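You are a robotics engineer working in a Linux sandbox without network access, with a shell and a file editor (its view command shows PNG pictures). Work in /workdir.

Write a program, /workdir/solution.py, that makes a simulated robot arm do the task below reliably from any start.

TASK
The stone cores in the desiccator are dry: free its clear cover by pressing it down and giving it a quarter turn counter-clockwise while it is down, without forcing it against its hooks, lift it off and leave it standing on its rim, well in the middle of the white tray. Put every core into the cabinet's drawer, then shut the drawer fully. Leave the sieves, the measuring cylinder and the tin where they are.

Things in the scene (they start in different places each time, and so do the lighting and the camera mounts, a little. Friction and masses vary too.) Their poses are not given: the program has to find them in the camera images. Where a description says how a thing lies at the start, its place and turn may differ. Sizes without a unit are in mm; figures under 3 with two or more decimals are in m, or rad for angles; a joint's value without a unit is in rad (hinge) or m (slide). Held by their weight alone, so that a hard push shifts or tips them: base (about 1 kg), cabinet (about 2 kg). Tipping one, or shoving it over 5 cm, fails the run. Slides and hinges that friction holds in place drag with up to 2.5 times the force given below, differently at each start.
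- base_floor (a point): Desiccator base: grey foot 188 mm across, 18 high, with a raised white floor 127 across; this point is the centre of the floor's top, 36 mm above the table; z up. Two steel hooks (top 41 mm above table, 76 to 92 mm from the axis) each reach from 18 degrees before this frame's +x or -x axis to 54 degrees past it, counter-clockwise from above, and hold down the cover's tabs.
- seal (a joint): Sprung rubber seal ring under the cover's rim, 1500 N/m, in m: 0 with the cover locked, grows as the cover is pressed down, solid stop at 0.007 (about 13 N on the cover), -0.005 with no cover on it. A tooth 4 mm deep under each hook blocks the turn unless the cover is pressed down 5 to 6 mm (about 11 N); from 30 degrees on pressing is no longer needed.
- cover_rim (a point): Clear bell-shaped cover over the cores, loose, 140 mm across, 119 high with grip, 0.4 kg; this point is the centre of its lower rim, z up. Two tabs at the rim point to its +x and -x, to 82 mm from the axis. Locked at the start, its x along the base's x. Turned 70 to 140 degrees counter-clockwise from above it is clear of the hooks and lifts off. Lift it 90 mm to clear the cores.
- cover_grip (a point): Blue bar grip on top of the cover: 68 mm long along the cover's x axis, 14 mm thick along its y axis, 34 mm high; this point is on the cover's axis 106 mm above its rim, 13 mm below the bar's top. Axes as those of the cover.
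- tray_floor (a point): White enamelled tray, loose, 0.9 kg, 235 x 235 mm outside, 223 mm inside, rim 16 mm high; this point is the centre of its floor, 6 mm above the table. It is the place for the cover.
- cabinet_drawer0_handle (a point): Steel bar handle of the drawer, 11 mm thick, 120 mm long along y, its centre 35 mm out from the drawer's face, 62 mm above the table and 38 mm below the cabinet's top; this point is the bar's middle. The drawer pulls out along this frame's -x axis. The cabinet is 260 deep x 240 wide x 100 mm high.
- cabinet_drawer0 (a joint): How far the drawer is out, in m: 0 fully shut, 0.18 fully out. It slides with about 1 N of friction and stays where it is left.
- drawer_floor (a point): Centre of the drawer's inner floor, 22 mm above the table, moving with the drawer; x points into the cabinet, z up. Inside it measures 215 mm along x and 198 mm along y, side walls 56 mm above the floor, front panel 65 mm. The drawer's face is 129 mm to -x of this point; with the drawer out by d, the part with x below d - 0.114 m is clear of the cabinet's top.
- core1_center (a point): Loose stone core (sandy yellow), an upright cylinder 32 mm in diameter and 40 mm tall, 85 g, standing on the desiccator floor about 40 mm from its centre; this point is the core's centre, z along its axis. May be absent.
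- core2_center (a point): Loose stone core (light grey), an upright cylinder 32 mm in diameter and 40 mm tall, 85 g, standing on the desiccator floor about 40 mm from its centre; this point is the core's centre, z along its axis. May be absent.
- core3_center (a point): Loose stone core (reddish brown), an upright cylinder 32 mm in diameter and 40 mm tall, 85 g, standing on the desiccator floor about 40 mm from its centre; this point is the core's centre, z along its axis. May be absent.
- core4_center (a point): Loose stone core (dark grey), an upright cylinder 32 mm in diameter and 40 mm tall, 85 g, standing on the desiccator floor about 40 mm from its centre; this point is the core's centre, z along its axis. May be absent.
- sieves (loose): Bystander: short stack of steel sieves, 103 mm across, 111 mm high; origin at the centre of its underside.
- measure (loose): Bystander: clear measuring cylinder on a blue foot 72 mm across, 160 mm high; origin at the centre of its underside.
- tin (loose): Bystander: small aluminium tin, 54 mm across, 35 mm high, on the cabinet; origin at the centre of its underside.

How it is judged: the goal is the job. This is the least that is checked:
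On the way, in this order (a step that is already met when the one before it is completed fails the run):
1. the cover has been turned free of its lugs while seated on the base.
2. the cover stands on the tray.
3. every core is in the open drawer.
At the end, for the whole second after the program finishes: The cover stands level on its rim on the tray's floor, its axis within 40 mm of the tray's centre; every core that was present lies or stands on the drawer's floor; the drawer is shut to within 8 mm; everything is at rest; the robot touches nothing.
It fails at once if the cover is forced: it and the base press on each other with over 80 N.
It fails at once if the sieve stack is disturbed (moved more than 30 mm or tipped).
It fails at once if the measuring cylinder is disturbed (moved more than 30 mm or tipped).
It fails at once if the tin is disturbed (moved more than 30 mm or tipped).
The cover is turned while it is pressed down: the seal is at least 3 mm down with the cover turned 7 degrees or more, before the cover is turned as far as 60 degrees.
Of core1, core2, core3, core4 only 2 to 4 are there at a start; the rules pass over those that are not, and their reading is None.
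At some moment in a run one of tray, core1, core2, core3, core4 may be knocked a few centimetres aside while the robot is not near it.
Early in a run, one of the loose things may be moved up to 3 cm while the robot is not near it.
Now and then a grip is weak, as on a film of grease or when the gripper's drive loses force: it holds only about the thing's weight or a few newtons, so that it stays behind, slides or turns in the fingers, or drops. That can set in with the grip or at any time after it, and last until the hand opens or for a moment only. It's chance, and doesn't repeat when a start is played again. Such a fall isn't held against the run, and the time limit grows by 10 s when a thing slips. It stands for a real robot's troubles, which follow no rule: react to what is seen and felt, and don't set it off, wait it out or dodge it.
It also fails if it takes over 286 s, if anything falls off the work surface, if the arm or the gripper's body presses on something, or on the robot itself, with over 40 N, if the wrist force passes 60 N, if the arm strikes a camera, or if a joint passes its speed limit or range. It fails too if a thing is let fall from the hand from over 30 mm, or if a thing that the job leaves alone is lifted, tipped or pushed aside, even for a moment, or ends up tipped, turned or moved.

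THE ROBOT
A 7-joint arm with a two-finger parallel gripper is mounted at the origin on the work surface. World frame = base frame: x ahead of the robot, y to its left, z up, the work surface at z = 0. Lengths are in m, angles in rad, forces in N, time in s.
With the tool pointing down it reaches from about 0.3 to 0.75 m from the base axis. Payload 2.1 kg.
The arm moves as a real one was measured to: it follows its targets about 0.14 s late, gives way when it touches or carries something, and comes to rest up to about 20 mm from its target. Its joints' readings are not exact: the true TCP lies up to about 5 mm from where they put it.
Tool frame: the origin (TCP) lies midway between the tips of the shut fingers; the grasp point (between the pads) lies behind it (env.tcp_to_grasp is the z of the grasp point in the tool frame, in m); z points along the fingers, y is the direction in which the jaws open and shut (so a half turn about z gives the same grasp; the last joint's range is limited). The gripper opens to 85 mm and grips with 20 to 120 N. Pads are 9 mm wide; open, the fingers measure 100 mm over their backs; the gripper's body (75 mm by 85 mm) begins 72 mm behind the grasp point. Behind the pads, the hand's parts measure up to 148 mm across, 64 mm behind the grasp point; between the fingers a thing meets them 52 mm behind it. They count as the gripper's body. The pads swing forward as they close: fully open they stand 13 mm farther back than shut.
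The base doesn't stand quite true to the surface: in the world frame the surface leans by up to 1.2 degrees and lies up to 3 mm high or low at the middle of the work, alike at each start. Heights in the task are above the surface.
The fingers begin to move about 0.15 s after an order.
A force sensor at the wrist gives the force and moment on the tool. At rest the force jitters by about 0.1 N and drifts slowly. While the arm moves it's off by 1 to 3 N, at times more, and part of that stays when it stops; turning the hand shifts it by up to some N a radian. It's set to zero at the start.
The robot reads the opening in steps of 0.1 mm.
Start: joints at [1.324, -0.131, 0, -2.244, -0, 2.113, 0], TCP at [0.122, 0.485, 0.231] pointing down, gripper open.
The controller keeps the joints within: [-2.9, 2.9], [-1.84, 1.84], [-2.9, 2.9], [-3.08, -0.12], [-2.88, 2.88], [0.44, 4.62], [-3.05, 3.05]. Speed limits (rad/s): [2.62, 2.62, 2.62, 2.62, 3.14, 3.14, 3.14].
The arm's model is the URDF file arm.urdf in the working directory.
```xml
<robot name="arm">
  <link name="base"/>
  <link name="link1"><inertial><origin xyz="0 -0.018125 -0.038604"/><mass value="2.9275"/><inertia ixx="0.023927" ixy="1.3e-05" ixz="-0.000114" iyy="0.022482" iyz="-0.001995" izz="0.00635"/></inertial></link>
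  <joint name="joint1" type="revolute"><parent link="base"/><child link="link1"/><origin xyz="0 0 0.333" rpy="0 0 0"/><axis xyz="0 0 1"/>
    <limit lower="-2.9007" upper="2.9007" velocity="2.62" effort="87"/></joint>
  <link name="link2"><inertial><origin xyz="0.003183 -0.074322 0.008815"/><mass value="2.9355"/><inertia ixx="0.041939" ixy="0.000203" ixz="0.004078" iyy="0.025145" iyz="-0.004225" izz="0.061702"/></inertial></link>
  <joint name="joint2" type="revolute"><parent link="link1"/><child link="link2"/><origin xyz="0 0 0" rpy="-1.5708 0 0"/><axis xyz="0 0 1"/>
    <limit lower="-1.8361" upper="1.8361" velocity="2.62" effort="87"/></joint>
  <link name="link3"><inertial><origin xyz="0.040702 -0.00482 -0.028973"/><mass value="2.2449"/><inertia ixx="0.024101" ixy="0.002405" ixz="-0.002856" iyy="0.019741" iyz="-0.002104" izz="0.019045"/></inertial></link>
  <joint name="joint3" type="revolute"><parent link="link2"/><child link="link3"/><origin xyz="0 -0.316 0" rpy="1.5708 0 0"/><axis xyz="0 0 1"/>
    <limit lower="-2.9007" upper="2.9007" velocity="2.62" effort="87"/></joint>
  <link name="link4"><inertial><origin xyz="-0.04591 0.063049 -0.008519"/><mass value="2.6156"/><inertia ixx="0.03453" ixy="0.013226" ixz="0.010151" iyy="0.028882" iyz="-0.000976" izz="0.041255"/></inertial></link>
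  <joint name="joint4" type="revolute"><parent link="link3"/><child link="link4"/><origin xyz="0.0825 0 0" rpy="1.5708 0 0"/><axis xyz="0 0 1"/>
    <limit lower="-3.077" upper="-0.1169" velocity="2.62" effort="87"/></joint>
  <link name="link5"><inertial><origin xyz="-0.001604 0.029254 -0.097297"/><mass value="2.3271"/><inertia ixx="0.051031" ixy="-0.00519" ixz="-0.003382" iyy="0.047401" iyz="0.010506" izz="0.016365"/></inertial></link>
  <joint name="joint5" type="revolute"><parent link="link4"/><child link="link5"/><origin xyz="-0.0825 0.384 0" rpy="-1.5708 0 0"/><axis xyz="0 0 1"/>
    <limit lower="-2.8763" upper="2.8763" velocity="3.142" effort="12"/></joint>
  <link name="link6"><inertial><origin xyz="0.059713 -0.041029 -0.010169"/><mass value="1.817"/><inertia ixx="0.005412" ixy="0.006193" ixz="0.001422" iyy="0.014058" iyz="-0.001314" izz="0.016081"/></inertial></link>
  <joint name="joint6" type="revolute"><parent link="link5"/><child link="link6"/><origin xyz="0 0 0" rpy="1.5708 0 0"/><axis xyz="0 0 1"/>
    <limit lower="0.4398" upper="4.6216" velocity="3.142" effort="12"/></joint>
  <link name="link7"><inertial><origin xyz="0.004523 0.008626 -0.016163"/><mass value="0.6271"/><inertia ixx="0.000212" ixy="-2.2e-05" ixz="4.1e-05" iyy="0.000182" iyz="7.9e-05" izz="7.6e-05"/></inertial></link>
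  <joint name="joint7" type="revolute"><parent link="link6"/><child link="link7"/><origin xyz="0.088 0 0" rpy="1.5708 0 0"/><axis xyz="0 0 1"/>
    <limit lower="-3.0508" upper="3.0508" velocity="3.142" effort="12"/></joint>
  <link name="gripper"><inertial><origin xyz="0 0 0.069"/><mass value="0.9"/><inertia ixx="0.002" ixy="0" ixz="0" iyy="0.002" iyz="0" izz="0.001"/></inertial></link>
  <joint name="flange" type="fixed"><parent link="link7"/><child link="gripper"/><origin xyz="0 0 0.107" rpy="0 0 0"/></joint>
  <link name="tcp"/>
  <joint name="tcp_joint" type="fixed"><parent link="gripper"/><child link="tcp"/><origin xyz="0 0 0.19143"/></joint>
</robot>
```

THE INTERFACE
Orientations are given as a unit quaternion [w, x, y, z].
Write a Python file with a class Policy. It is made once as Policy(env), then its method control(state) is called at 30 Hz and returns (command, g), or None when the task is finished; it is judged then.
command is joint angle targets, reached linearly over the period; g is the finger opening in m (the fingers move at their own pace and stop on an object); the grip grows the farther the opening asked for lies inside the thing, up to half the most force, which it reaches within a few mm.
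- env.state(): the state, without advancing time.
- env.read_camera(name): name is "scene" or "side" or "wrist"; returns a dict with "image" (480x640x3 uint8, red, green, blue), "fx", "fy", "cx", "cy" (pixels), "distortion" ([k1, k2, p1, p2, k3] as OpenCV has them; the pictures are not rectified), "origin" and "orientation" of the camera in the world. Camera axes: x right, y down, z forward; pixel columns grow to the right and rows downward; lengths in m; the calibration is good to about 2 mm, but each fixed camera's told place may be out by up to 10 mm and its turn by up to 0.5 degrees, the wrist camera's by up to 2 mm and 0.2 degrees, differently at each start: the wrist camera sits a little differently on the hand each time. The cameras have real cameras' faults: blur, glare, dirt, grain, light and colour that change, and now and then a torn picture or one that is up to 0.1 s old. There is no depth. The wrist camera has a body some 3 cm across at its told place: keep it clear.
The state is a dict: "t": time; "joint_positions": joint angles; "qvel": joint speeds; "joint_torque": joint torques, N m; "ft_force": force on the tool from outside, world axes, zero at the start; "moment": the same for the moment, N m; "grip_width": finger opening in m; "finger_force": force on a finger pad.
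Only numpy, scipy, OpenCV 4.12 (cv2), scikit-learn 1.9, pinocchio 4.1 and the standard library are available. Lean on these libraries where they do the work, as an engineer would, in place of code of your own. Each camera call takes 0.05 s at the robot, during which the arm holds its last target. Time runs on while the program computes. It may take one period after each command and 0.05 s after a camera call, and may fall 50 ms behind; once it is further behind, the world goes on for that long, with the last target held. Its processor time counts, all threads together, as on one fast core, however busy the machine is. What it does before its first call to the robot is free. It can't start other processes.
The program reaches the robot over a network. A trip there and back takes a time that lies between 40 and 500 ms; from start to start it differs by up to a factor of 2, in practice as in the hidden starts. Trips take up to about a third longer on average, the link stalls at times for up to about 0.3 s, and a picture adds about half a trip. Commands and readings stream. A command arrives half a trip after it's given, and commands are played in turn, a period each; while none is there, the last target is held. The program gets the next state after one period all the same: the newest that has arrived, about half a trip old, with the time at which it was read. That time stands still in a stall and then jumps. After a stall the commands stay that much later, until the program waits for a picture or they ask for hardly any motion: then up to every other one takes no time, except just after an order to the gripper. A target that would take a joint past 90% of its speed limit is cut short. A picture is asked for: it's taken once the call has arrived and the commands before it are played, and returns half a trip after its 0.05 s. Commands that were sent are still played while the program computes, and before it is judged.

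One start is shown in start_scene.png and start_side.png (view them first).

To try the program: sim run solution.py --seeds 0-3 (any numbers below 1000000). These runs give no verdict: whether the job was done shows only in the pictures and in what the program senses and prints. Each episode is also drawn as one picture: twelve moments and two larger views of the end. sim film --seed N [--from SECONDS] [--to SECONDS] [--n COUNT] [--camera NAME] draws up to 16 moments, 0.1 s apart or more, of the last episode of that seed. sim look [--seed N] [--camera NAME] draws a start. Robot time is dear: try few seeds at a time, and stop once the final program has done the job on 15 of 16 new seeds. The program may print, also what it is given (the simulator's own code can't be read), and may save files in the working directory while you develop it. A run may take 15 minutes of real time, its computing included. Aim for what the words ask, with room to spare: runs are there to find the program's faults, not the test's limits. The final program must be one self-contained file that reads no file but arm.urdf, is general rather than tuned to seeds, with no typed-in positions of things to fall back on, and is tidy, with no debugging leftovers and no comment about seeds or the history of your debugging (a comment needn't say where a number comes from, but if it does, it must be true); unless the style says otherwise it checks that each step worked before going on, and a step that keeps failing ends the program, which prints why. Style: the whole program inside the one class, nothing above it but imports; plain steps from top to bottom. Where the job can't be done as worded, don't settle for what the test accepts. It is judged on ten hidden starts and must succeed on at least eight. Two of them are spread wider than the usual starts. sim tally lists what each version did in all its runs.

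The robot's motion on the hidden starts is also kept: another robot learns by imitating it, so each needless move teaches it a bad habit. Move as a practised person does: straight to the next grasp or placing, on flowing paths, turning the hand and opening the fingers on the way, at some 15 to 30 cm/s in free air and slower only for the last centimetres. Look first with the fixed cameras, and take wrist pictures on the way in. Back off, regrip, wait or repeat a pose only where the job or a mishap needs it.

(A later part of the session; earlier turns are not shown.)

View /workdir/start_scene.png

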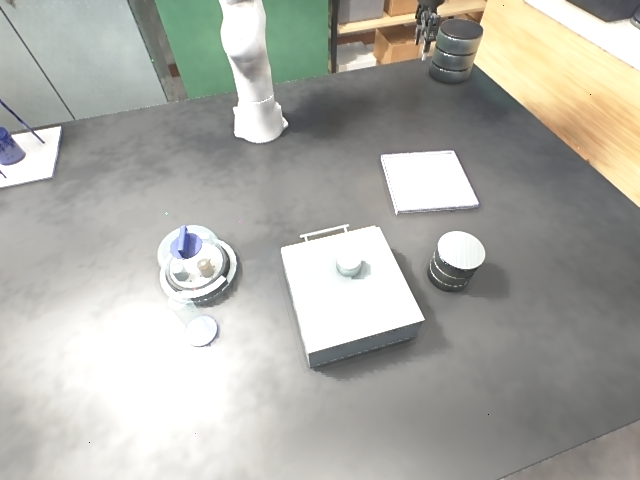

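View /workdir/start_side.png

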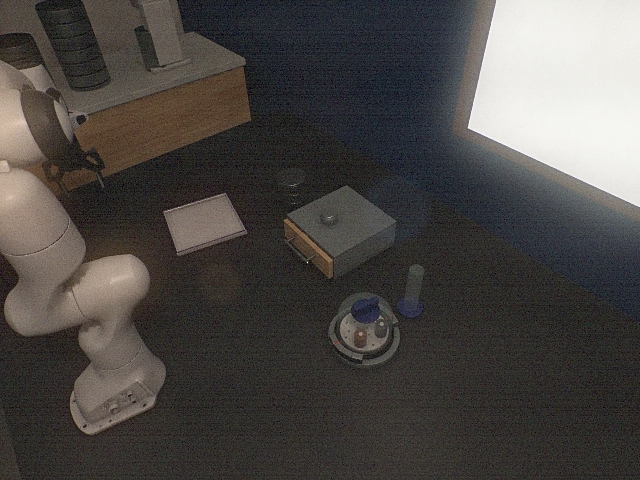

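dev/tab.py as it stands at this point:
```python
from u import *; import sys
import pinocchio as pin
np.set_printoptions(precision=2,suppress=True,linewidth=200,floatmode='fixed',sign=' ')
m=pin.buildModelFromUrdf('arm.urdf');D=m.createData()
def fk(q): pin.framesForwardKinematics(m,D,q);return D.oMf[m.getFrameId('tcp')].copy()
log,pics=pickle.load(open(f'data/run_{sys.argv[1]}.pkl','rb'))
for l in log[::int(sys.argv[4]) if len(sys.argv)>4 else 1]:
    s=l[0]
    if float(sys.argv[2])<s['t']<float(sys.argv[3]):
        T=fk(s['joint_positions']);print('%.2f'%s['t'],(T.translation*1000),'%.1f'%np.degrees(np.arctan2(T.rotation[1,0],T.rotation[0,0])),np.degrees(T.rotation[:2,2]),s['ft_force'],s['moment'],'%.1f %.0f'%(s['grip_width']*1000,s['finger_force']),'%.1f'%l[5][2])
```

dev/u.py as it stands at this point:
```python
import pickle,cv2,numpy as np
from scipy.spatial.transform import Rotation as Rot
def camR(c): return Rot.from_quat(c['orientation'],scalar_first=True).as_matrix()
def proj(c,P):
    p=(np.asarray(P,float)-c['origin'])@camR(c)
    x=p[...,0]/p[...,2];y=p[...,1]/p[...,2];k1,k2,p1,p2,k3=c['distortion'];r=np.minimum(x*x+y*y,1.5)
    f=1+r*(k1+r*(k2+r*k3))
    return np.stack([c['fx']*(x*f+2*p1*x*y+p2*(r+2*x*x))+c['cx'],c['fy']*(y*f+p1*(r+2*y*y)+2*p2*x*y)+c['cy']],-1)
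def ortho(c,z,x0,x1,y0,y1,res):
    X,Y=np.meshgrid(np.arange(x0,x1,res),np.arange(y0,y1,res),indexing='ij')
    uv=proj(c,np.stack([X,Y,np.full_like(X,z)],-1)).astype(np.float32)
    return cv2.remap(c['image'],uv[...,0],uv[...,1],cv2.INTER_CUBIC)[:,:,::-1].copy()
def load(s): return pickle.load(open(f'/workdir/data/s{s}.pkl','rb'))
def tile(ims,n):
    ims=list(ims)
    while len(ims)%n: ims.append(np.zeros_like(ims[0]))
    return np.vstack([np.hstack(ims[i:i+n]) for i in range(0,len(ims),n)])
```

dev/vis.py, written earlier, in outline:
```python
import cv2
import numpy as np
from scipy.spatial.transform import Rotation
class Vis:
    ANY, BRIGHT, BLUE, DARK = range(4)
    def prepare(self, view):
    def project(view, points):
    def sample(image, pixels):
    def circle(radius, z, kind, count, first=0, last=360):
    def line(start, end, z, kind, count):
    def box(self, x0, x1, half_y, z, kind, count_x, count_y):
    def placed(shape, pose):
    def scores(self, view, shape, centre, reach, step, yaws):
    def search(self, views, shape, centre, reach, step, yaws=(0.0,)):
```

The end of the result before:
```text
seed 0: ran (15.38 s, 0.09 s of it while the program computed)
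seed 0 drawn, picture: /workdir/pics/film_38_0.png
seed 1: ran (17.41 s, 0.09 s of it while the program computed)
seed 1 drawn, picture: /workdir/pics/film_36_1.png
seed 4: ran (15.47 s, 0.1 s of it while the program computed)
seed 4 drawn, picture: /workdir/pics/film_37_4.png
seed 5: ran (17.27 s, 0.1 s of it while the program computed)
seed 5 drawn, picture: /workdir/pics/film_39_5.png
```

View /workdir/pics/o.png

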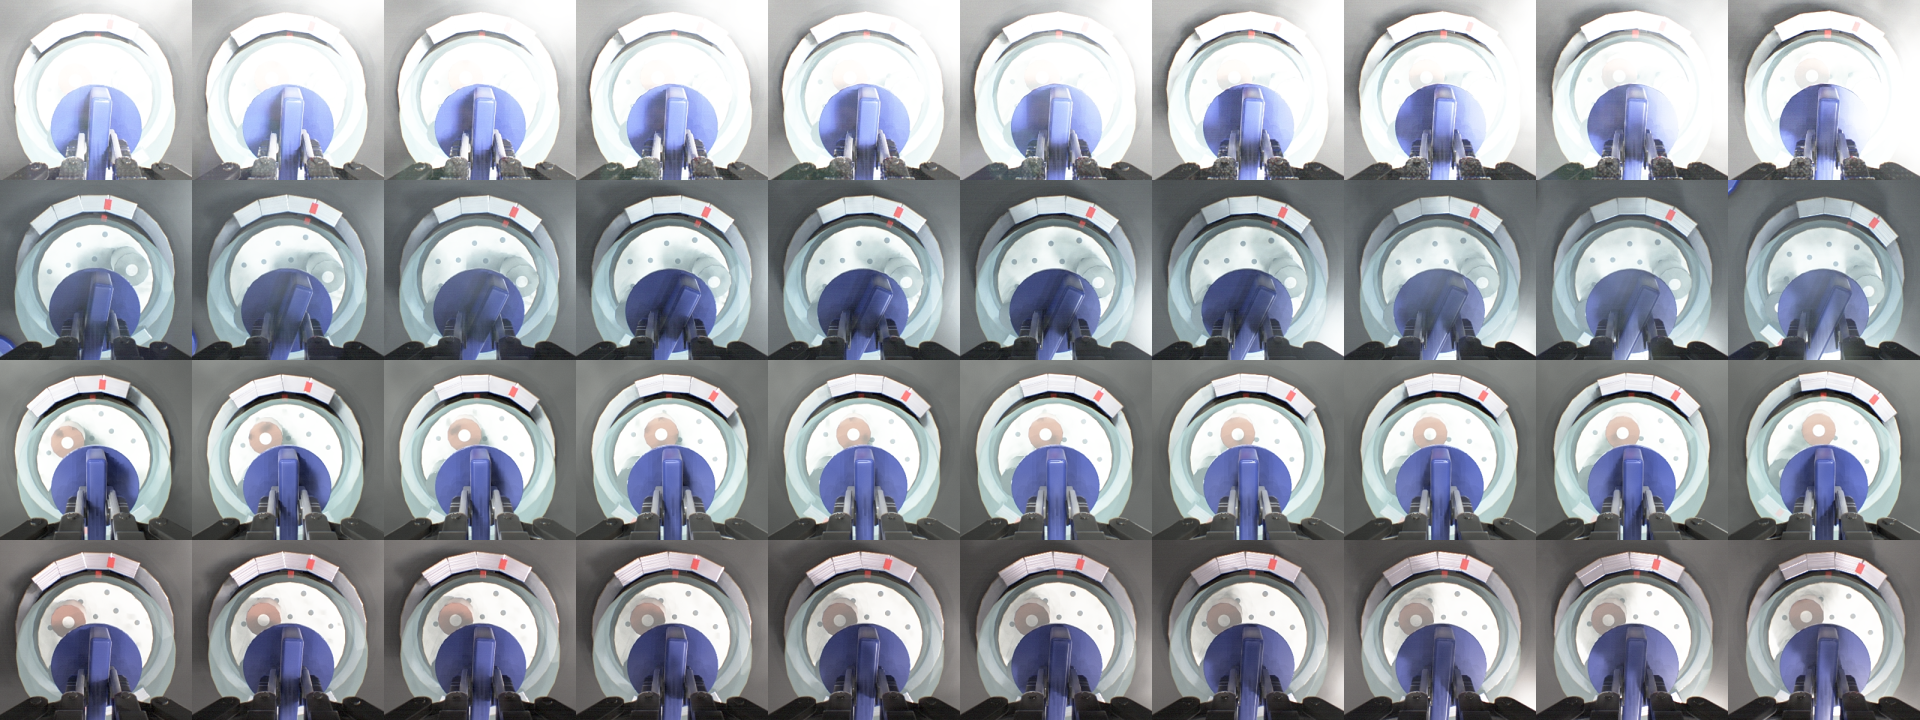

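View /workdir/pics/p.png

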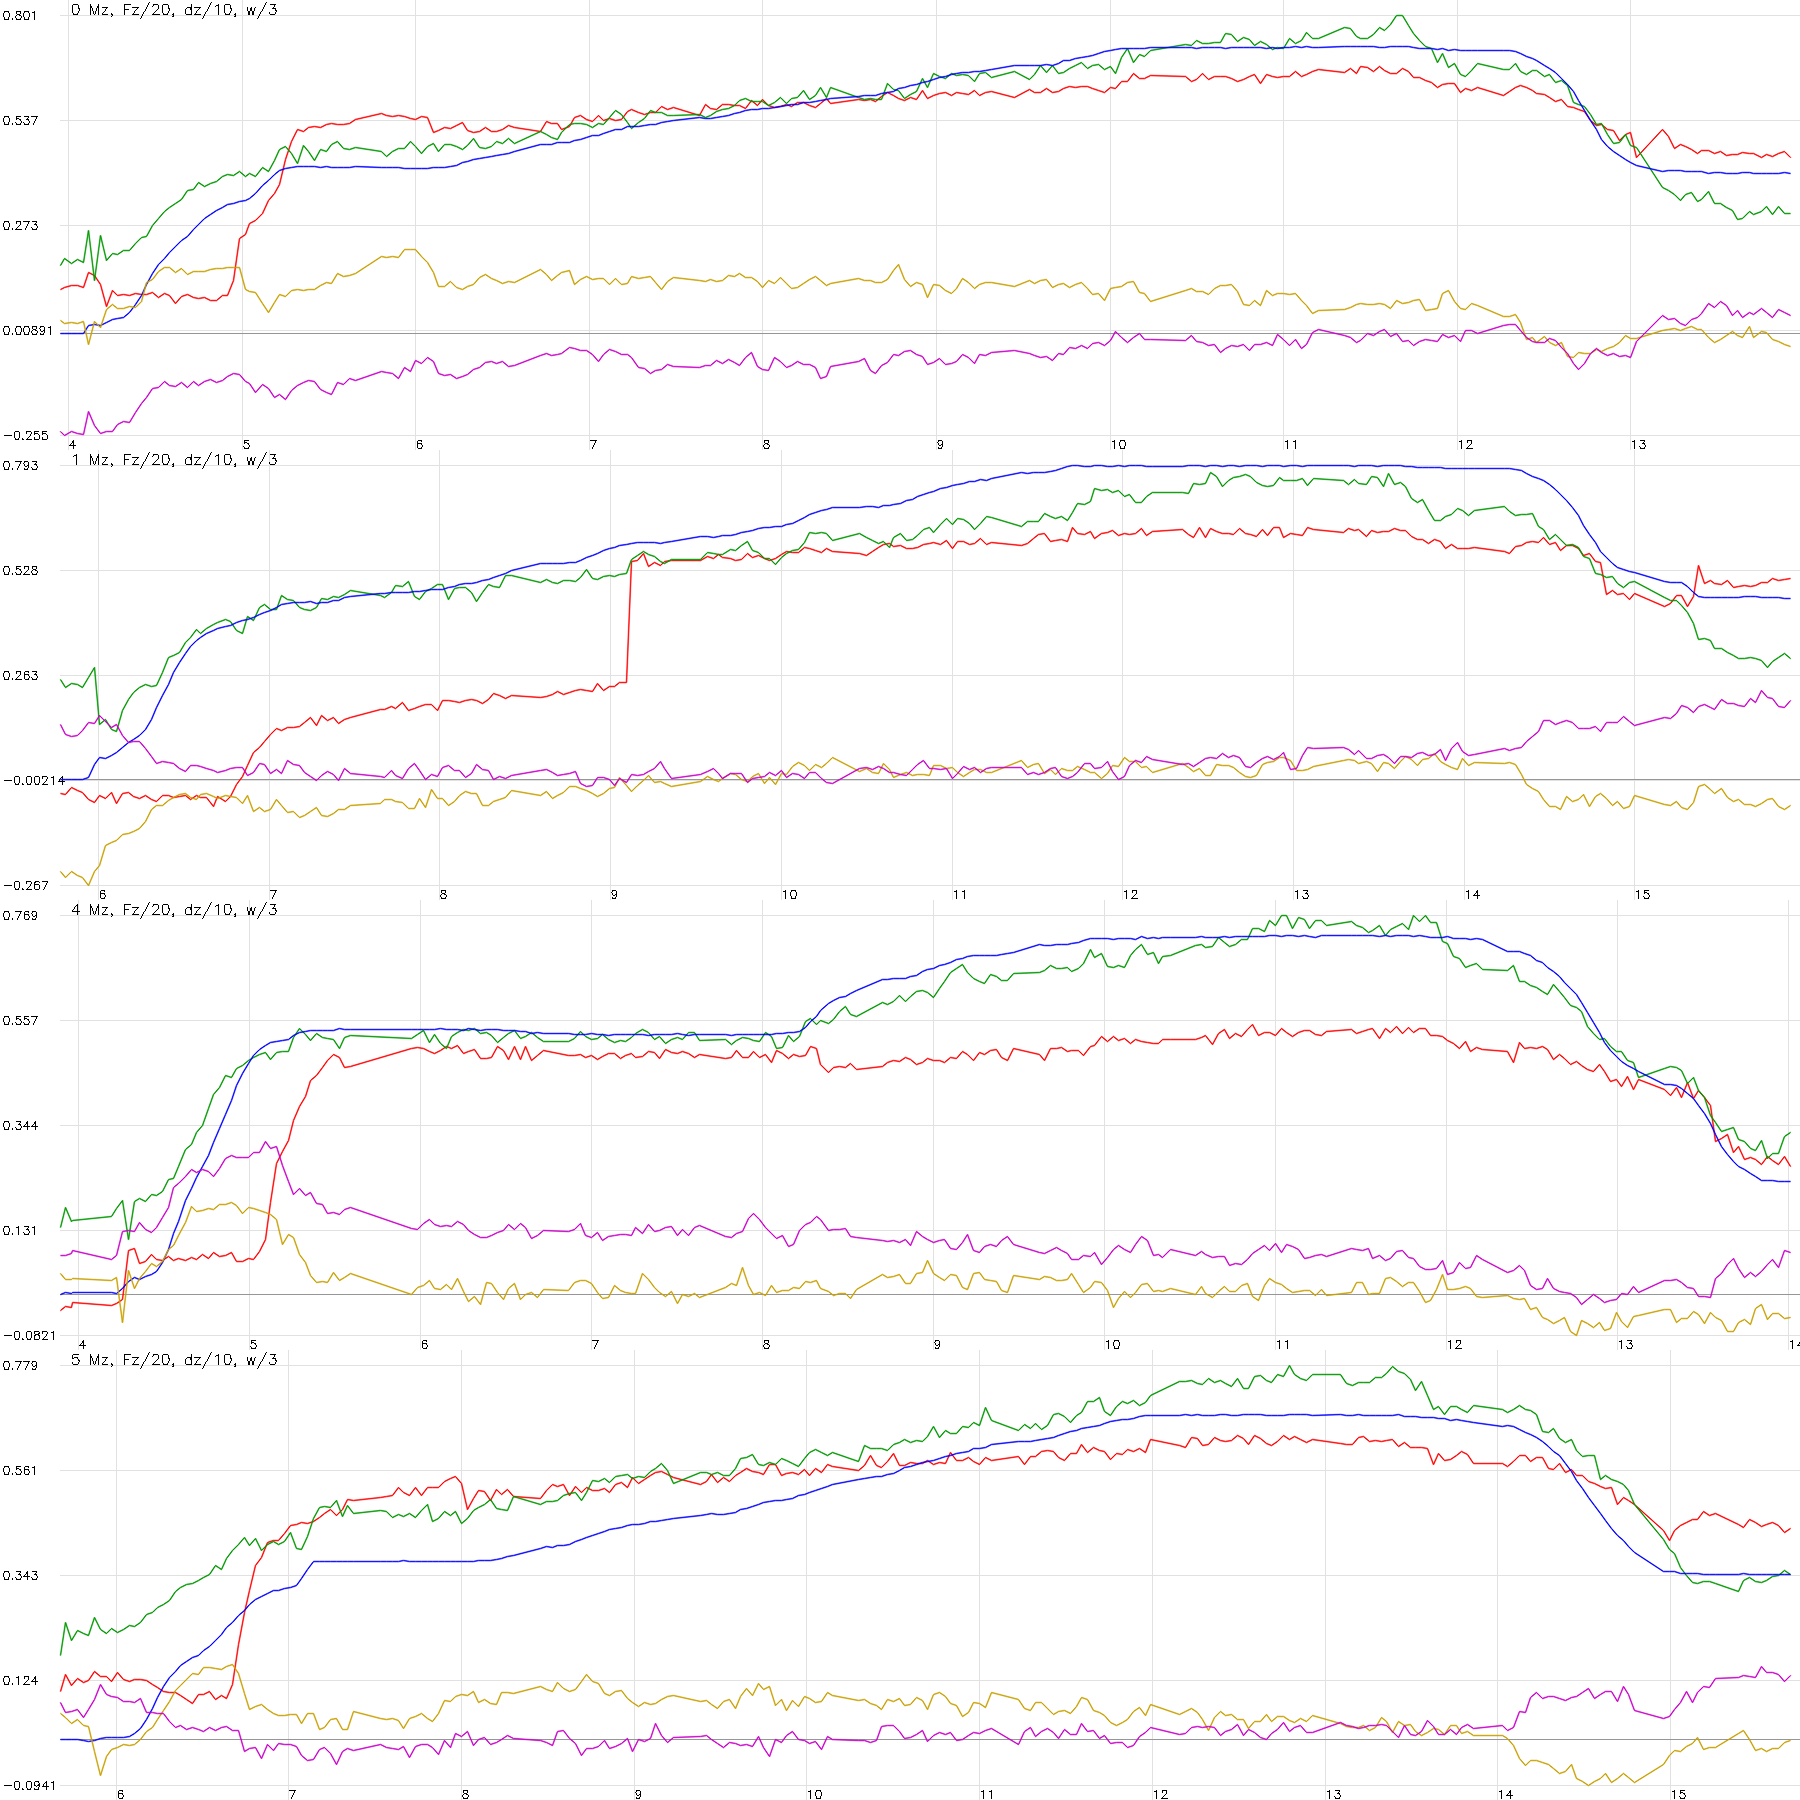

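```bash
cd /workdir; python dev/tab.py 1 5.7 10 4 | cut -c1-150; python dev/tab.py 4 4 9 5 | cut -c1-150;  python dev/tab.py 5 5.7 10 4 | cut -c1-150
```

```text
5.81 [ 550.19 -264.77  112.99] 30.3 [-0.07 -0.12] [-4.97  2.27  4.61] [ 0.82  0.97  0.04] 12.1 59 0.0
5.94 [ 550.17 -264.75  112.93] 30.3 [-0.08 -0.12] [-5.35  2.84  5.13] [ 0.96  1.00  0.05] 12.1 59 -1.8
6.08 [ 550.02 -264.71  112.39] 30.3 [-0.12 -0.09] [-3.18  2.63  2.53] [ 0.93  0.47  0.03] 13.3 21 -4.2
6.21 [ 549.86 -264.66  111.99] 30.3 [-0.16 -0.08] [-2.64  1.91  4.38] [ 0.65  0.28  0.04] 13.4 20 -6.5
6.34 [ 549.60 -264.54  111.17] 30.3 [-0.23 -0.05] [-1.32  0.80  4.75] [ 0.25 -0.22  0.06] 13.4 21 -8.3
6.47 [ 549.55 -264.53  110.04] 30.3 [-0.26 -0.03] [-0.78  0.55  6.40] [ 0.20 -0.17  0.04] 13.4 20 -9.5
6.60 [ 549.53 -264.51  109.41] 30.3 [-0.28 -0.02] [-0.79  0.63  7.38] [ 0.16 -0.17  0.05] 13.4 20 -10.1
6.74 [ 549.50 -264.48  109.13] 30.3 [-0.30 -0.01] [-0.83  0.41  8.08] [ 0.15 -0.19  0.06] 13.5 20 -10.5
6.88 [ 549.44 -264.51  108.94] 31.4 [-0.31 -0.01] [-0.82  0.21  8.22] [ 0.03 -0.08 -0.04] 13.5 20 -10.9
7.01 [ 549.28 -264.62  108.71] 33.1 [-0.33  0.00] [-1.52  0.29  8.59] [ 0.13 -0.01 -0.11] 13.5 20 -11.1
7.14 [ 549.17 -264.67  108.52] 34.7 [-0.35  0.01] [-1.63  0.76  9.02] [ 0.15  0.03 -0.13] 13.8 20 -11.1
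7.28 [ 549.18 -264.69  108.53] 36.3 [-0.34  0.01] [-1.41 -0.06  8.67] [ 0.19  0.04 -0.14] 13.9 20 -11.4
7.41 [ 549.16 -264.68  108.46] 37.9 [-0.35  0.01] [-1.55 -0.09  9.19] [ 0.16  0.02 -0.14] 14.2 20 -11.5
7.67 [ 549.06 -264.73  108.29] 40.5 [-0.37  0.02] [-1.02  0.07  9.16] [ 0.19  0.05 -0.18] 14.6 20 -11.6
7.82 [ 549.03 -264.75  108.27] 41.3 [-0.37  0.02] [-1.46  0.54  9.99] [ 0.18  0.03 -0.17] 14.7 20 -11.6
7.95 [ 549.03 -264.72  108.20] 42.7 [-0.37  0.02] [-0.54  0.25  9.62] [ 0.16  0.01 -0.19] 15.0 20 -11.9
8.08 [ 548.98 -264.73  108.11] 44.2 [-0.38  0.03] [-1.15  0.45  9.65] [ 0.14 -0.02 -0.20] 15.4 20 -12.1
8.22 [ 548.93 -264.73  108.00] 45.8 [-0.39  0.03] [-0.71  0.73  8.95] [ 0.12  0.02 -0.20] 15.7 20 -12.4
8.35 [ 548.86 -264.77  107.85] 47.3 [-0.40  0.04] [-1.05  0.12  9.68] [ 0.11 -0.03 -0.21] 16.1 20 -12.8
8.62 [ 548.70 -264.83  107.54] 50.1 [-0.43  0.05] [-0.61  0.49 10.07] [ 0.11 -0.02 -0.21] 16.8 20 -13.0
8.76 [ 548.68 -264.85  107.51] 50.8 [-0.43  0.05] [-0.39  0.30 10.03] [ 0.11 -0.00 -0.22] 16.9 20 -13.3
8.89 [ 548.61 -264.83  107.33] 52.2 [-0.45  0.06] [-0.70 -0.34 10.12] [ 0.02 -0.06 -0.22] 17.3 20 -13.6
9.03 [ 548.50 -264.90  107.13] 53.7 [-0.46  0.07] [-0.42 -0.32 10.22] [ 0.06 -0.05 -0.23] 17.7 20 -14.0
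9.16 [ 548.44 -264.93  107.01] 55.0 [-0.47  0.07] [-0.31  0.21 11.31] [ 0.12 -0.11 -0.55] 15.9 60 -14.2
9.29 [ 548.45 -264.93  107.02] 56.3 [-0.47  0.07] [-0.13  0.90 11.02] [ 0.11 -0.07 -0.54] 15.9 60 -14.3
9.57 [ 548.39 -264.90  106.86] 58.9 [-0.49  0.08] [  0.12   0.38  11.45] [ 0.08 -0.10 -0.56] 15.9 60 -14.5
9.70 [ 548.38 -264.92  106.83] 59.7 [-0.49  0.08] [  0.29   0.28  11.58] [ 0.10 -0.07 -0.56] 15.9 60 -14.6
9.83 [ 548.33 -264.89  106.69] 61.0 [-0.50  0.08] [  0.15   0.03  11.55] [ 0.10 -0.08 -0.56] 15.9 60 -14.7
9.97 [ 548.29 -264.88  106.60] 62.5 [-0.51  0.09] [-0.25  0.18 10.85] [ 0.13 -0.02 -0.56] 15.9 60 -15.1
4.26 [ 469.71  464.43  107.47] -31.1 [ 0.05  0.07] [-1.13  2.54  3.81] [-0.39  0.67  0.01] 11.8 61 -6.4
4.42 [ 469.99  464.14  107.20] -31.1 [-0.00  0.04] [ 1.25  2.52  4.07] [-0.16  0.21 -0.08] 11.8 61 -9.4
4.58 [ 469.73  463.88  106.13] -31.1 [-0.07 -0.02] [ 2.40  4.50  5.18] [ 0.36 -0.25 -0.07] 11.8 61 -11.8
4.76 [ 469.56  463.73  104.79] -31.1 [-0.14 -0.09] [ 3.47  4.97  7.55] [ 0.63 -0.53 -0.07] 11.8 61 -12.9
4.92 [ 469.61  463.78  103.35] -31.1 [-0.18 -0.13] [ 3.60  5.57  9.16] [ 0.66 -0.56 -0.07] 11.8 61 -12.9
5.09 [ 469.70  463.89  102.55] -31.1 [-0.20 -0.15] [ 3.32  6.19  9.81] [ 0.69 -0.49 -0.11] 11.8 61 -12.4
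5.26 [ 469.53  464.05  102.35] -29.3 [-0.22 -0.16] [  2.31   4.06  10.41] [ 0.31  0.02 -0.35] 11.8 61 -11.9
5.42 [ 469.49  464.06  102.25] -27.7 [-0.22 -0.16] [  0.51   3.65  10.43] [ 0.08  0.41 -0.46] 11.8 61 -11.1
5.59 [ 469.45  464.01  102.22] -25.8 [-0.23 -0.17] [  0.87   3.55  10.50] [-0.02  0.44 -0.46] 11.8 61 -10.5
6.08 [ 469.46  463.99  102.22] -21.0 [-0.23 -0.17] [  0.25   2.84  10.54] [-0.09  0.49 -0.49] 11.8 61 -10.0
6.25 [ 469.45  464.01  102.24] -19.3 [-0.23 -0.17] [  0.12   2.83  10.75] [-0.08  0.47 -0.49] 11.8 61 -9.7
6.42 [ 469.44  464.02  102.23] -17.4 [-0.23 -0.17] [  0.43   2.41  10.50] [-0.12  0.49 -0.48] 11.8 61 -9.3
6.58 [ 469.48  464.04  102.27] -15.4 [-0.23 -0.17] [-0.21  2.88 10.39] [-0.16  0.50 -0.48] 11.8 61 -9.2
6.87 [ 469.52  464.07  102.31] -12.3 [-0.23 -0.16] [  0.17   2.57  10.27] [-0.16  0.49 -0.48] 11.8 61 -9.2
7.03 [ 469.53  464.09  102.33] -11.1 [-0.22 -0.16] [  0.08   2.50  10.38] [-0.16  0.48 -0.48] 11.8 61 -9.4
7.20 [ 469.52  464.09  102.33] -9.3 [-0.22 -0.16] [  0.07   2.45  10.27] [-0.13  0.46 -0.48] 11.8 61 -9.7
7.37 [ 469.54  464.08  102.33] -7.4 [-0.22 -0.16] [  0.30   2.55  10.33] [-0.13  0.46 -0.49] 11.8 61 -10.0
7.53 [ 469.55  464.08  102.33] -5.4 [-0.22 -0.16] [  0.01   2.64  10.34] [-0.15  0.47 -0.49] 11.8 61 -10.6
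7.82 [ 469.54  464.08  102.34] -2.5 [-0.22 -0.16] [  0.43   2.33  10.14] [-0.15  0.43 -0.48] 11.8 61 -11.2
7.98 [ 469.51  464.09  102.32] -1.2 [-0.23 -0.16] [  0.07   3.05  10.25] [-0.13  0.40 -0.48] 11.8 61 -12.1
8.15 [ 469.46  464.01  102.29] 0.6 [-0.24 -0.17] [  0.17   1.95  10.49] [-0.10  0.35 -0.48] 11.8 61 -13.0
8.32 [ 469.35  463.94  101.96] 2.6 [-0.26 -0.20] [  0.56   3.15  10.93] [-0.03  0.31 -0.50] 11.8 61 -13.8
8.48 [ 469.26  463.83  101.55] 4.6 [-0.28 -0.22] [  0.05   2.66  11.66] [-0.07  0.20 -0.46] 11.8 61 -14.5
8.77 [ 469.17  463.74  101.20] 7.3 [-0.31 -0.24] [  0.71   2.19  11.90] [-0.13  0.20 -0.47] 11.8 61 -14.9
8.93 [ 469.15  463.70  101.05] 8.8 [-0.32 -0.25] [  0.90   2.35  12.31] [-0.08  0.19 -0.47] 11.8 61 -15.3
5.71 [ 383.98 -296.68  115.18] -12.7 [ 0.25 -0.19] [ 0.93  1.15  4.87] [ 0.26  0.26 -0.14] 12.1 59 0.0
5.84 [ 384.01 -296.69  115.22] -12.7 [ 0.25 -0.20] [ 0.55  1.25  4.34] [ 0.28  0.27 -0.12] 12.1 59 -2.0
5.97 [ 384.20 -296.82  115.13] -12.7 [ 0.23 -0.18] [-0.39  1.80  4.62] [ 0.48  0.55 -0.12] 12.1 59 -3.8
6.11 [ 384.14 -296.77  115.05] -12.7 [ 0.22 -0.17] [-0.18  1.56  4.69] [ 0.39  0.49 -0.12] 12.1 59 -5.7
6.24 [ 383.87 -296.56  114.30] -12.7 [ 0.15 -0.12] [ 0.85  1.09  5.50] [ 0.12  0.08 -0.11] 12.1 60 -7.3
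6.38 [ 383.64 -296.40  113.64] -12.7 [ 0.09 -0.07] [ 2.27  0.60  6.33] [-0.12 -0.32 -0.09] 12.1 60 -8.5
6.51 [ 383.55 -296.34  113.32] -12.7 [ 0.06 -0.05] [ 2.98  0.34  6.74] [-0.19 -0.48 -0.10] 12.1 60 -9.4
6.64 [ 383.52 -296.31  112.85] -12.7 [ 0.04 -0.04] [ 3.03  0.56  7.54] [-0.19 -0.51 -0.09] 12.1 60 -10.0
6.78 [ 383.44 -296.19  112.37] -11.6 [ 0.01 -0.01] [ 1.26 -0.38  8.06] [-0.38 -0.12 -0.31] 12.1 61 -10.3
6.91 [ 383.30 -296.14  112.08] -10.3 [-0.02  0.01] [ 1.08 -0.45  8.23] [-0.53  0.08 -0.42] 12.1 62 -10.7
7.04 [ 383.21 -296.20  111.98] -8.9 [-0.03  0.02] [ 1.04 -0.26  7.95] [-0.48  0.15 -0.45] 12.1 62 -11.0
7.17 [ 382.99 -296.11  111.46] -7.4 [-0.07  0.05] [ 0.43 -0.40  9.64] [-0.53  0.04 -0.46] 12.1 62 -11.2
7.31 [ 382.99 -296.15  111.47] -5.8 [-0.07  0.05] [ 0.42 -0.49  9.30] [-0.44  0.12 -0.48] 12.1 62 -11.1
7.57 [ 382.97 -296.17  111.47] -3.2 [-0.07  0.05] [ 0.85 -0.32  9.48] [-0.39  0.09 -0.50] 12.1 62 -11.0
7.70 [ 382.98 -296.17  111.47] -2.4 [-0.07  0.05] [ 0.87 -0.73  9.41] [-0.42  0.08 -0.51] 12.1 62 -11.2
7.83 [ 382.96 -296.17  111.47] -1.0 [-0.07  0.05] [ 0.75 -0.34  9.08] [-0.39  0.03 -0.52] 12.1 62 -11.4
7.97 [ 382.95 -296.19  111.46] 0.5 [-0.07  0.05] [ 1.80  0.27  9.48] [-0.27 -0.10 -0.55] 12.1 62 -11.7
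8.10 [ 382.95 -296.18  111.46] 2.1 [-0.07  0.05] [ 1.56  0.02  9.66] [-0.27 -0.14 -0.52] 12.1 62 -12.1
8.23 [ 382.94 -296.17  111.41] 3.7 [-0.08  0.05] [ 1.96  0.02  9.57] [-0.28 -0.19 -0.51] 12.1 62 -12.4
8.49 [ 382.84 -296.10  111.16] 6.3 [-0.10  0.07] [ 2.11 -0.10  9.91] [-0.29 -0.28 -0.52] 12.1 62 -12.9
8.62 [ 382.83 -296.08  111.11] 7.2 [-0.11  0.08] [  2.00   0.07  10.23] [-0.27 -0.25 -0.51] 12.1 62 -13.2
8.76 [ 382.77 -296.02  110.93] 8.6 [-0.12  0.09] [ 2.43 -0.37 10.77] [-0.28 -0.27 -0.52] 12.1 62 -13.4
8.89 [ 382.71 -295.99  110.78] 10.1 [-0.14  0.10] [ 2.00 -0.27 10.95] [-0.25 -0.27 -0.53] 12.1 62 -13.5
9.03 [ 382.68 -295.97  110.70] 11.7 [-0.14  0.10] [  1.38   0.02  10.95] [-0.20 -0.24 -0.53] 12.1 63 -13.6
9.16 [ 382.65 -295.94  110.61] 13.3 [-0.15  0.11] [  1.69   0.17  11.47] [-0.15 -0.24 -0.56] 12.1 63 -13.7
9.42 [ 382.60 -295.90  110.48] 15.9 [-0.16  0.12] [  1.61   0.20  11.12] [-0.12 -0.22 -0.54] 12.1 63 -13.8
9.55 [ 382.60 -295.91  110.48] 16.7 [-0.17  0.12] [ 1.67 -0.11 10.98] [-0.12 -0.21 -0.54] 12.1 63 -14.1
9.68 [ 382.54 -295.86  110.33] 18.1 [-0.18  0.13] [ 1.84 -0.28 11.85] [-0.11 -0.27 -0.56] 12.1 63 -14.3
9.82 [ 382.50 -295.83  110.21] 19.6 [-0.19  0.14] [  1.40   0.02  11.44] [-0.08 -0.25 -0.57] 12.1 63 -14.5
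9.95 [ 382.47 -295.79  110.11] 21.2 [-0.20  0.15] [  1.38   0.03  11.37] [-0.07 -0.25 -0.55] 12.1 63 -14.8
```

```bash
cd /workdir; cat > dev/o3.py <<'E'
from u import *; from vis import Vis
from scipy.optimize import least_squares
np.set_printoptions(precision=4,suppress=True,linewidth=160)
V=Vis()
base=np.r_[V.circle(.0935,.018,V.ANY,48),V.circle(.063,.036,V.BRIGHT,48)]
ims=[]
import re
for s in [0,1,2,3,4,5]:
    log,pics=pickle.load(open(f'data/run_{s}.pkl','rb'));v=V.prepare(pics[2])
    g=pics[3]['goal'];p=np.r_[g[:2],0,pics[2]['goal'][3]]
    disc=V.circle(.037,.107,V.BLUE,48)
    p,_=V.search([v],np.r_[disc,base],p,.02,.002)
    print(s)
    for nm,sh in [('foot',base[:48]),('floor',base[48:]),('disc',disc)]:
        q,f=V.fit(v,sh,p,[.01,.01,.02,.001]);print('  ',nm,q[:3]*1000,'%.2f'%f)
    q,f=V.fit(v,base,p,[.01,.01,.02,.001])
    ims.append(ortho(v,q[2]+.041,q[0]-.11,q[0]+.11-1e-9,q[1]-.11,q[1]+.11-1e-9,.22/600))
cv2.imwrite('pics/o.png',tile(ims,3))
E
python dev/o3.py
```

View /workdir/pics/o.png

```text
0
   foot [469.8682 405.8938  -7.5693] 0.71
   floor [469.7325 407.0587  -3.785 ] 0.65
   disc [475.0315 406.1969  -9.9548] 0.94
1
   foot [ 545.2783 -267.0078   -1.6928] 0.73
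   floor [ 545.5611 -266.6848    1.0608] 0.73
   disc [ 549.5163 -264.0162    0.1265] 0.96
2
   foot [478.2367 400.7204 -10.3964] 0.75
   floor [478.8029 401.6035  -8.3711] 0.71
   disc [482.2031 401.8011  -8.7297] 0.94
3
   foot [ 458.7198 -375.9149    1.8099] 0.79
   floor [ 459.2204 -375.2692    4.198 ] 0.75
   disc [ 463.1611 -373.8454    3.2677] 0.94
4
   foot [465.862  462.8851 -12.3031] 0.85
   floor [466.0874 463.7447 -10.336 ] 0.73
   disc [470.2034 464.3307 -11.1865] 0.96
5
   foot [ 376.8626 -295.2764    0.4247] 0.77
   floor [ 377.4027 -294.8378    2.6515] 0.73
   disc [ 381.7561 -294.4525    2.1054] 0.96
```

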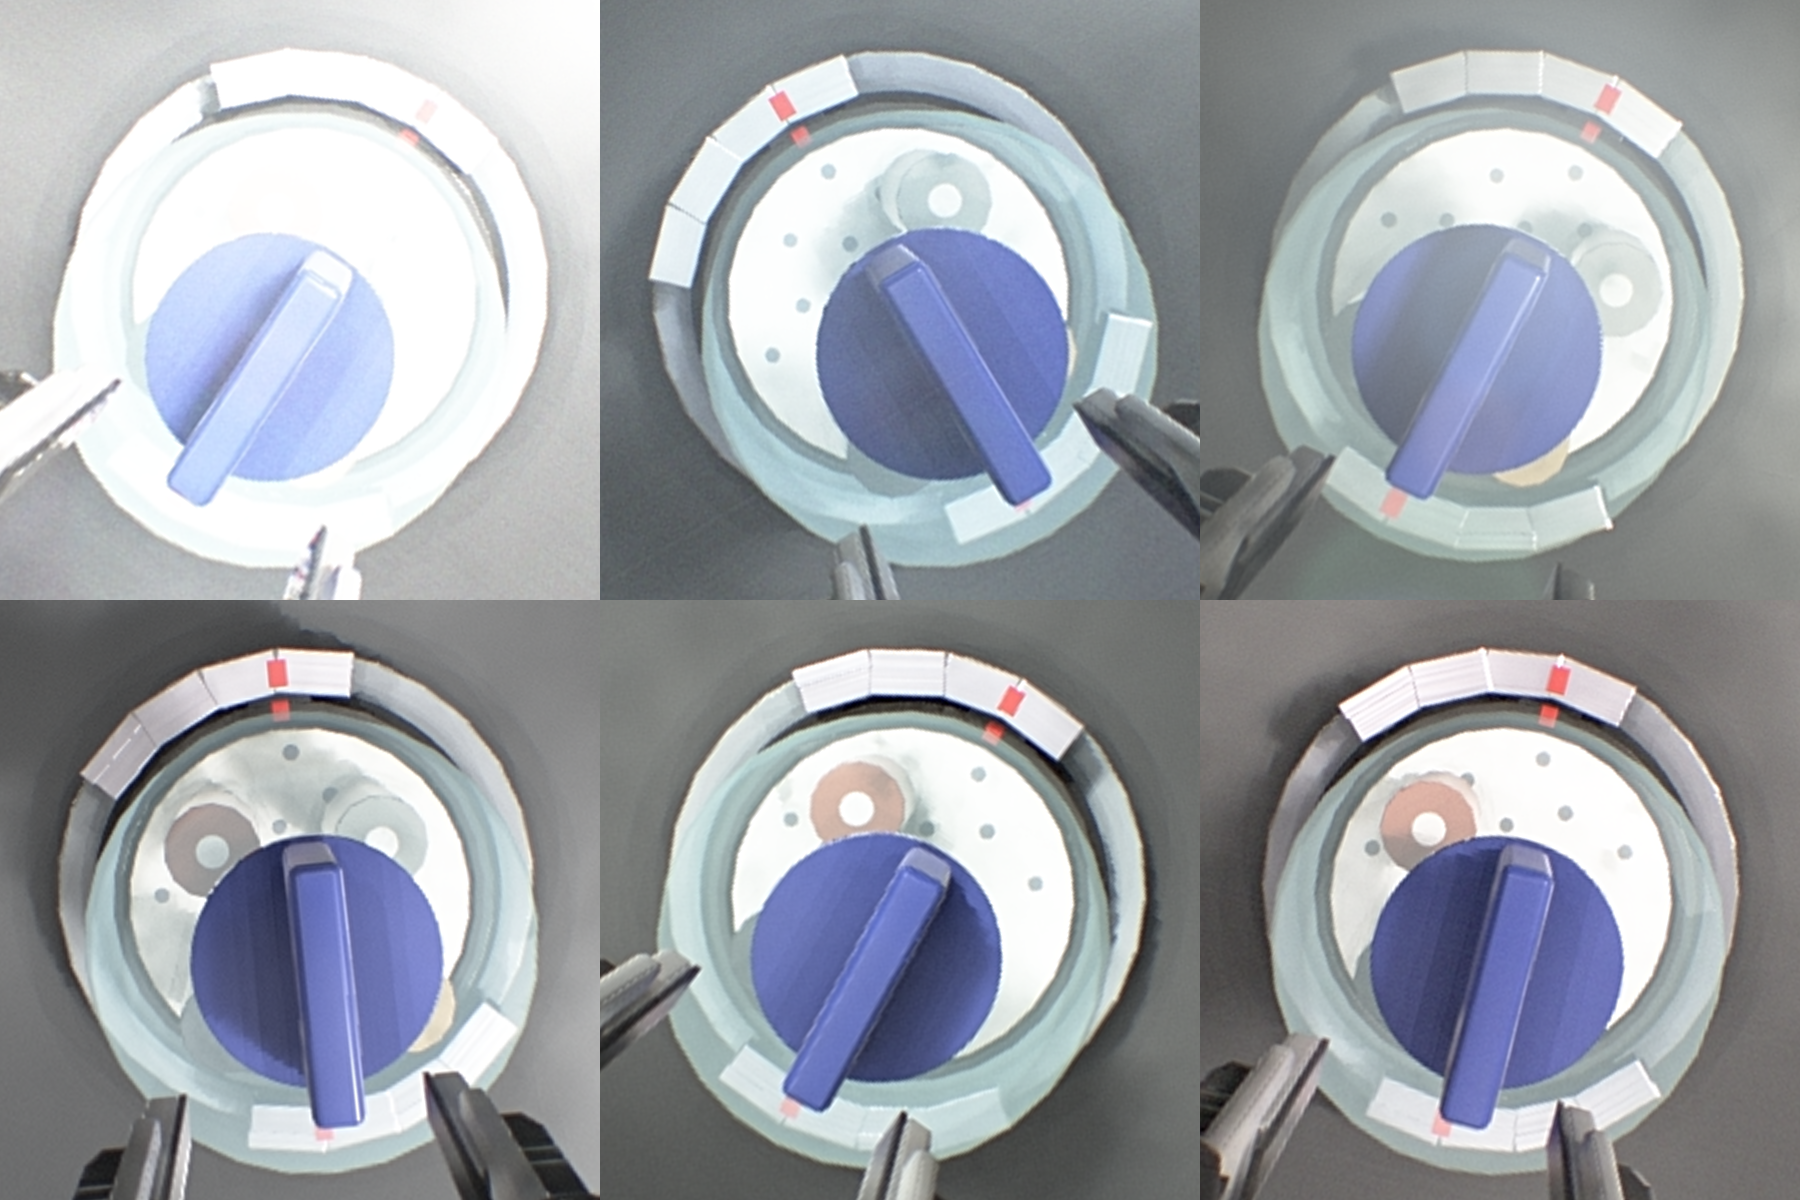

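```bash
cd /workdir; cat > dev/o4.py <<'E'
from u import *; from vis import Vis
from scipy.optimize import least_squares
np.set_printoptions(precision=4,suppress=True,linewidth=160)
V=Vis()
def shapes(g):
    rf,rw,rd,zd,zt,L,W=g
    return [V.circle(rf,.018,V.ANY,48),V.circle(.063,.036,V.BRIGHT,48),V.circle(rd,zd,V.BLUE,48),V.box(-L,L,W,zt,V.ANY,12,4)]
g0=np.array([.0935,.063,.037,.107,.14,.034,.007])
views=[]
for s in [0,1,2,3,4,5]:
    log,pics=pickle.load(open(f'data/run_{s}.pkl','rb'));v=V.prepare(pics[2]);views.append((v,np.r_[pics[3]['goal'][:2],0,pics[2]['goal'][3]]))
log,pics=pickle.load(open('data/probe.pkl','rb'))
views+=[(V.prepare(pics[i]),np.array([.548,-.266,0,.52])) for i in (3,5,8)]
obs=[];x0=[]
for v,p in views:
    S=shapes(g0);p,_=V.search([v],np.r_[S[2],S[3]],p,.02,.001,p[3]+np.radians(np.arange(-10,11,2)));o=[]
    for k,sh in enumerate(S):
        q,_=V.search([v],sh,p,.008,.001,[p[3]]);q,f=V.fit(v,sh,q,[.01,.01,.02,.05 if k==3 else .001])
        P,N=V.placed(sh,q);px=V.project(v,P);al=V.project(v,P+1e-3*np.cross([0,0,1],N))-px;ac=np.c_[-al[:,1],al[:,0]]/np.linalg.norm(al,axis=1)[:,None]
        o.append((px+ac*V.res[:,None],ac,V.w*(abs(V.res)<1.5)))
    obs.append(o);x0+=list(p)
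def res(x):
    g=np.r_[x[0],.063,x[1:4],.034,x[4]];g[4]=g[3]+x[3];T=Rot.from_rotvec([x[5],x[6],0]).as_matrix();r=[]
    for i,((v,_),o) in enumerate(zip(views,obs)):
        p=x[7+4*i:11+4*i]
        for sh,(px,ac,w) in zip(shapes(g),o):
            P=V.placed(sh,np.r_[0,0,0,p[3]])[0]@T.T+p[:3];r.append(((V.project(v,P)-px)*ac).sum(1)*w)
    return np.concatenate(r)
s=least_squares(res,np.r_[.0935,.037,.107,.034,.007,0,0,x0],loss='soft_l1',f_scale=.5)
print('rf rd zd barh W',s.x[:5],'tilt',np.degrees(s.x[5:7]));P=s.x[7:].reshape(-1,4);print(P)
print(np.linalg.lstsq(np.c_[P[:,:2],np.ones(len(P))],P[:,2])[0])
E
python dev/o4.py
```

```text
rf rd zd barh W [0.093  0.0359 0.1142 0.028  0.0067] tilt [-0.9353  1.3175]
[[ 0.4697  0.4064 -0.0067 -0.5775]
 [ 0.5449 -0.2673  0.0014  0.5317]
 [ 0.4779  0.4012 -0.008  -0.438 ]
 [ 0.4583 -0.376   0.0045  0.094 ]
 [ 0.4652  0.4635 -0.0094 -0.5074]
 [ 0.3767 -0.2957  0.0036 -0.2583]
 [ 0.5446 -0.2675  0.0016  0.5164]
 [ 0.5449 -0.2672  0.0013  0.5376]
 [ 0.5455 -0.2659  0.0023  0.6123]]
[-0.01   -0.0152  0.0031]
```

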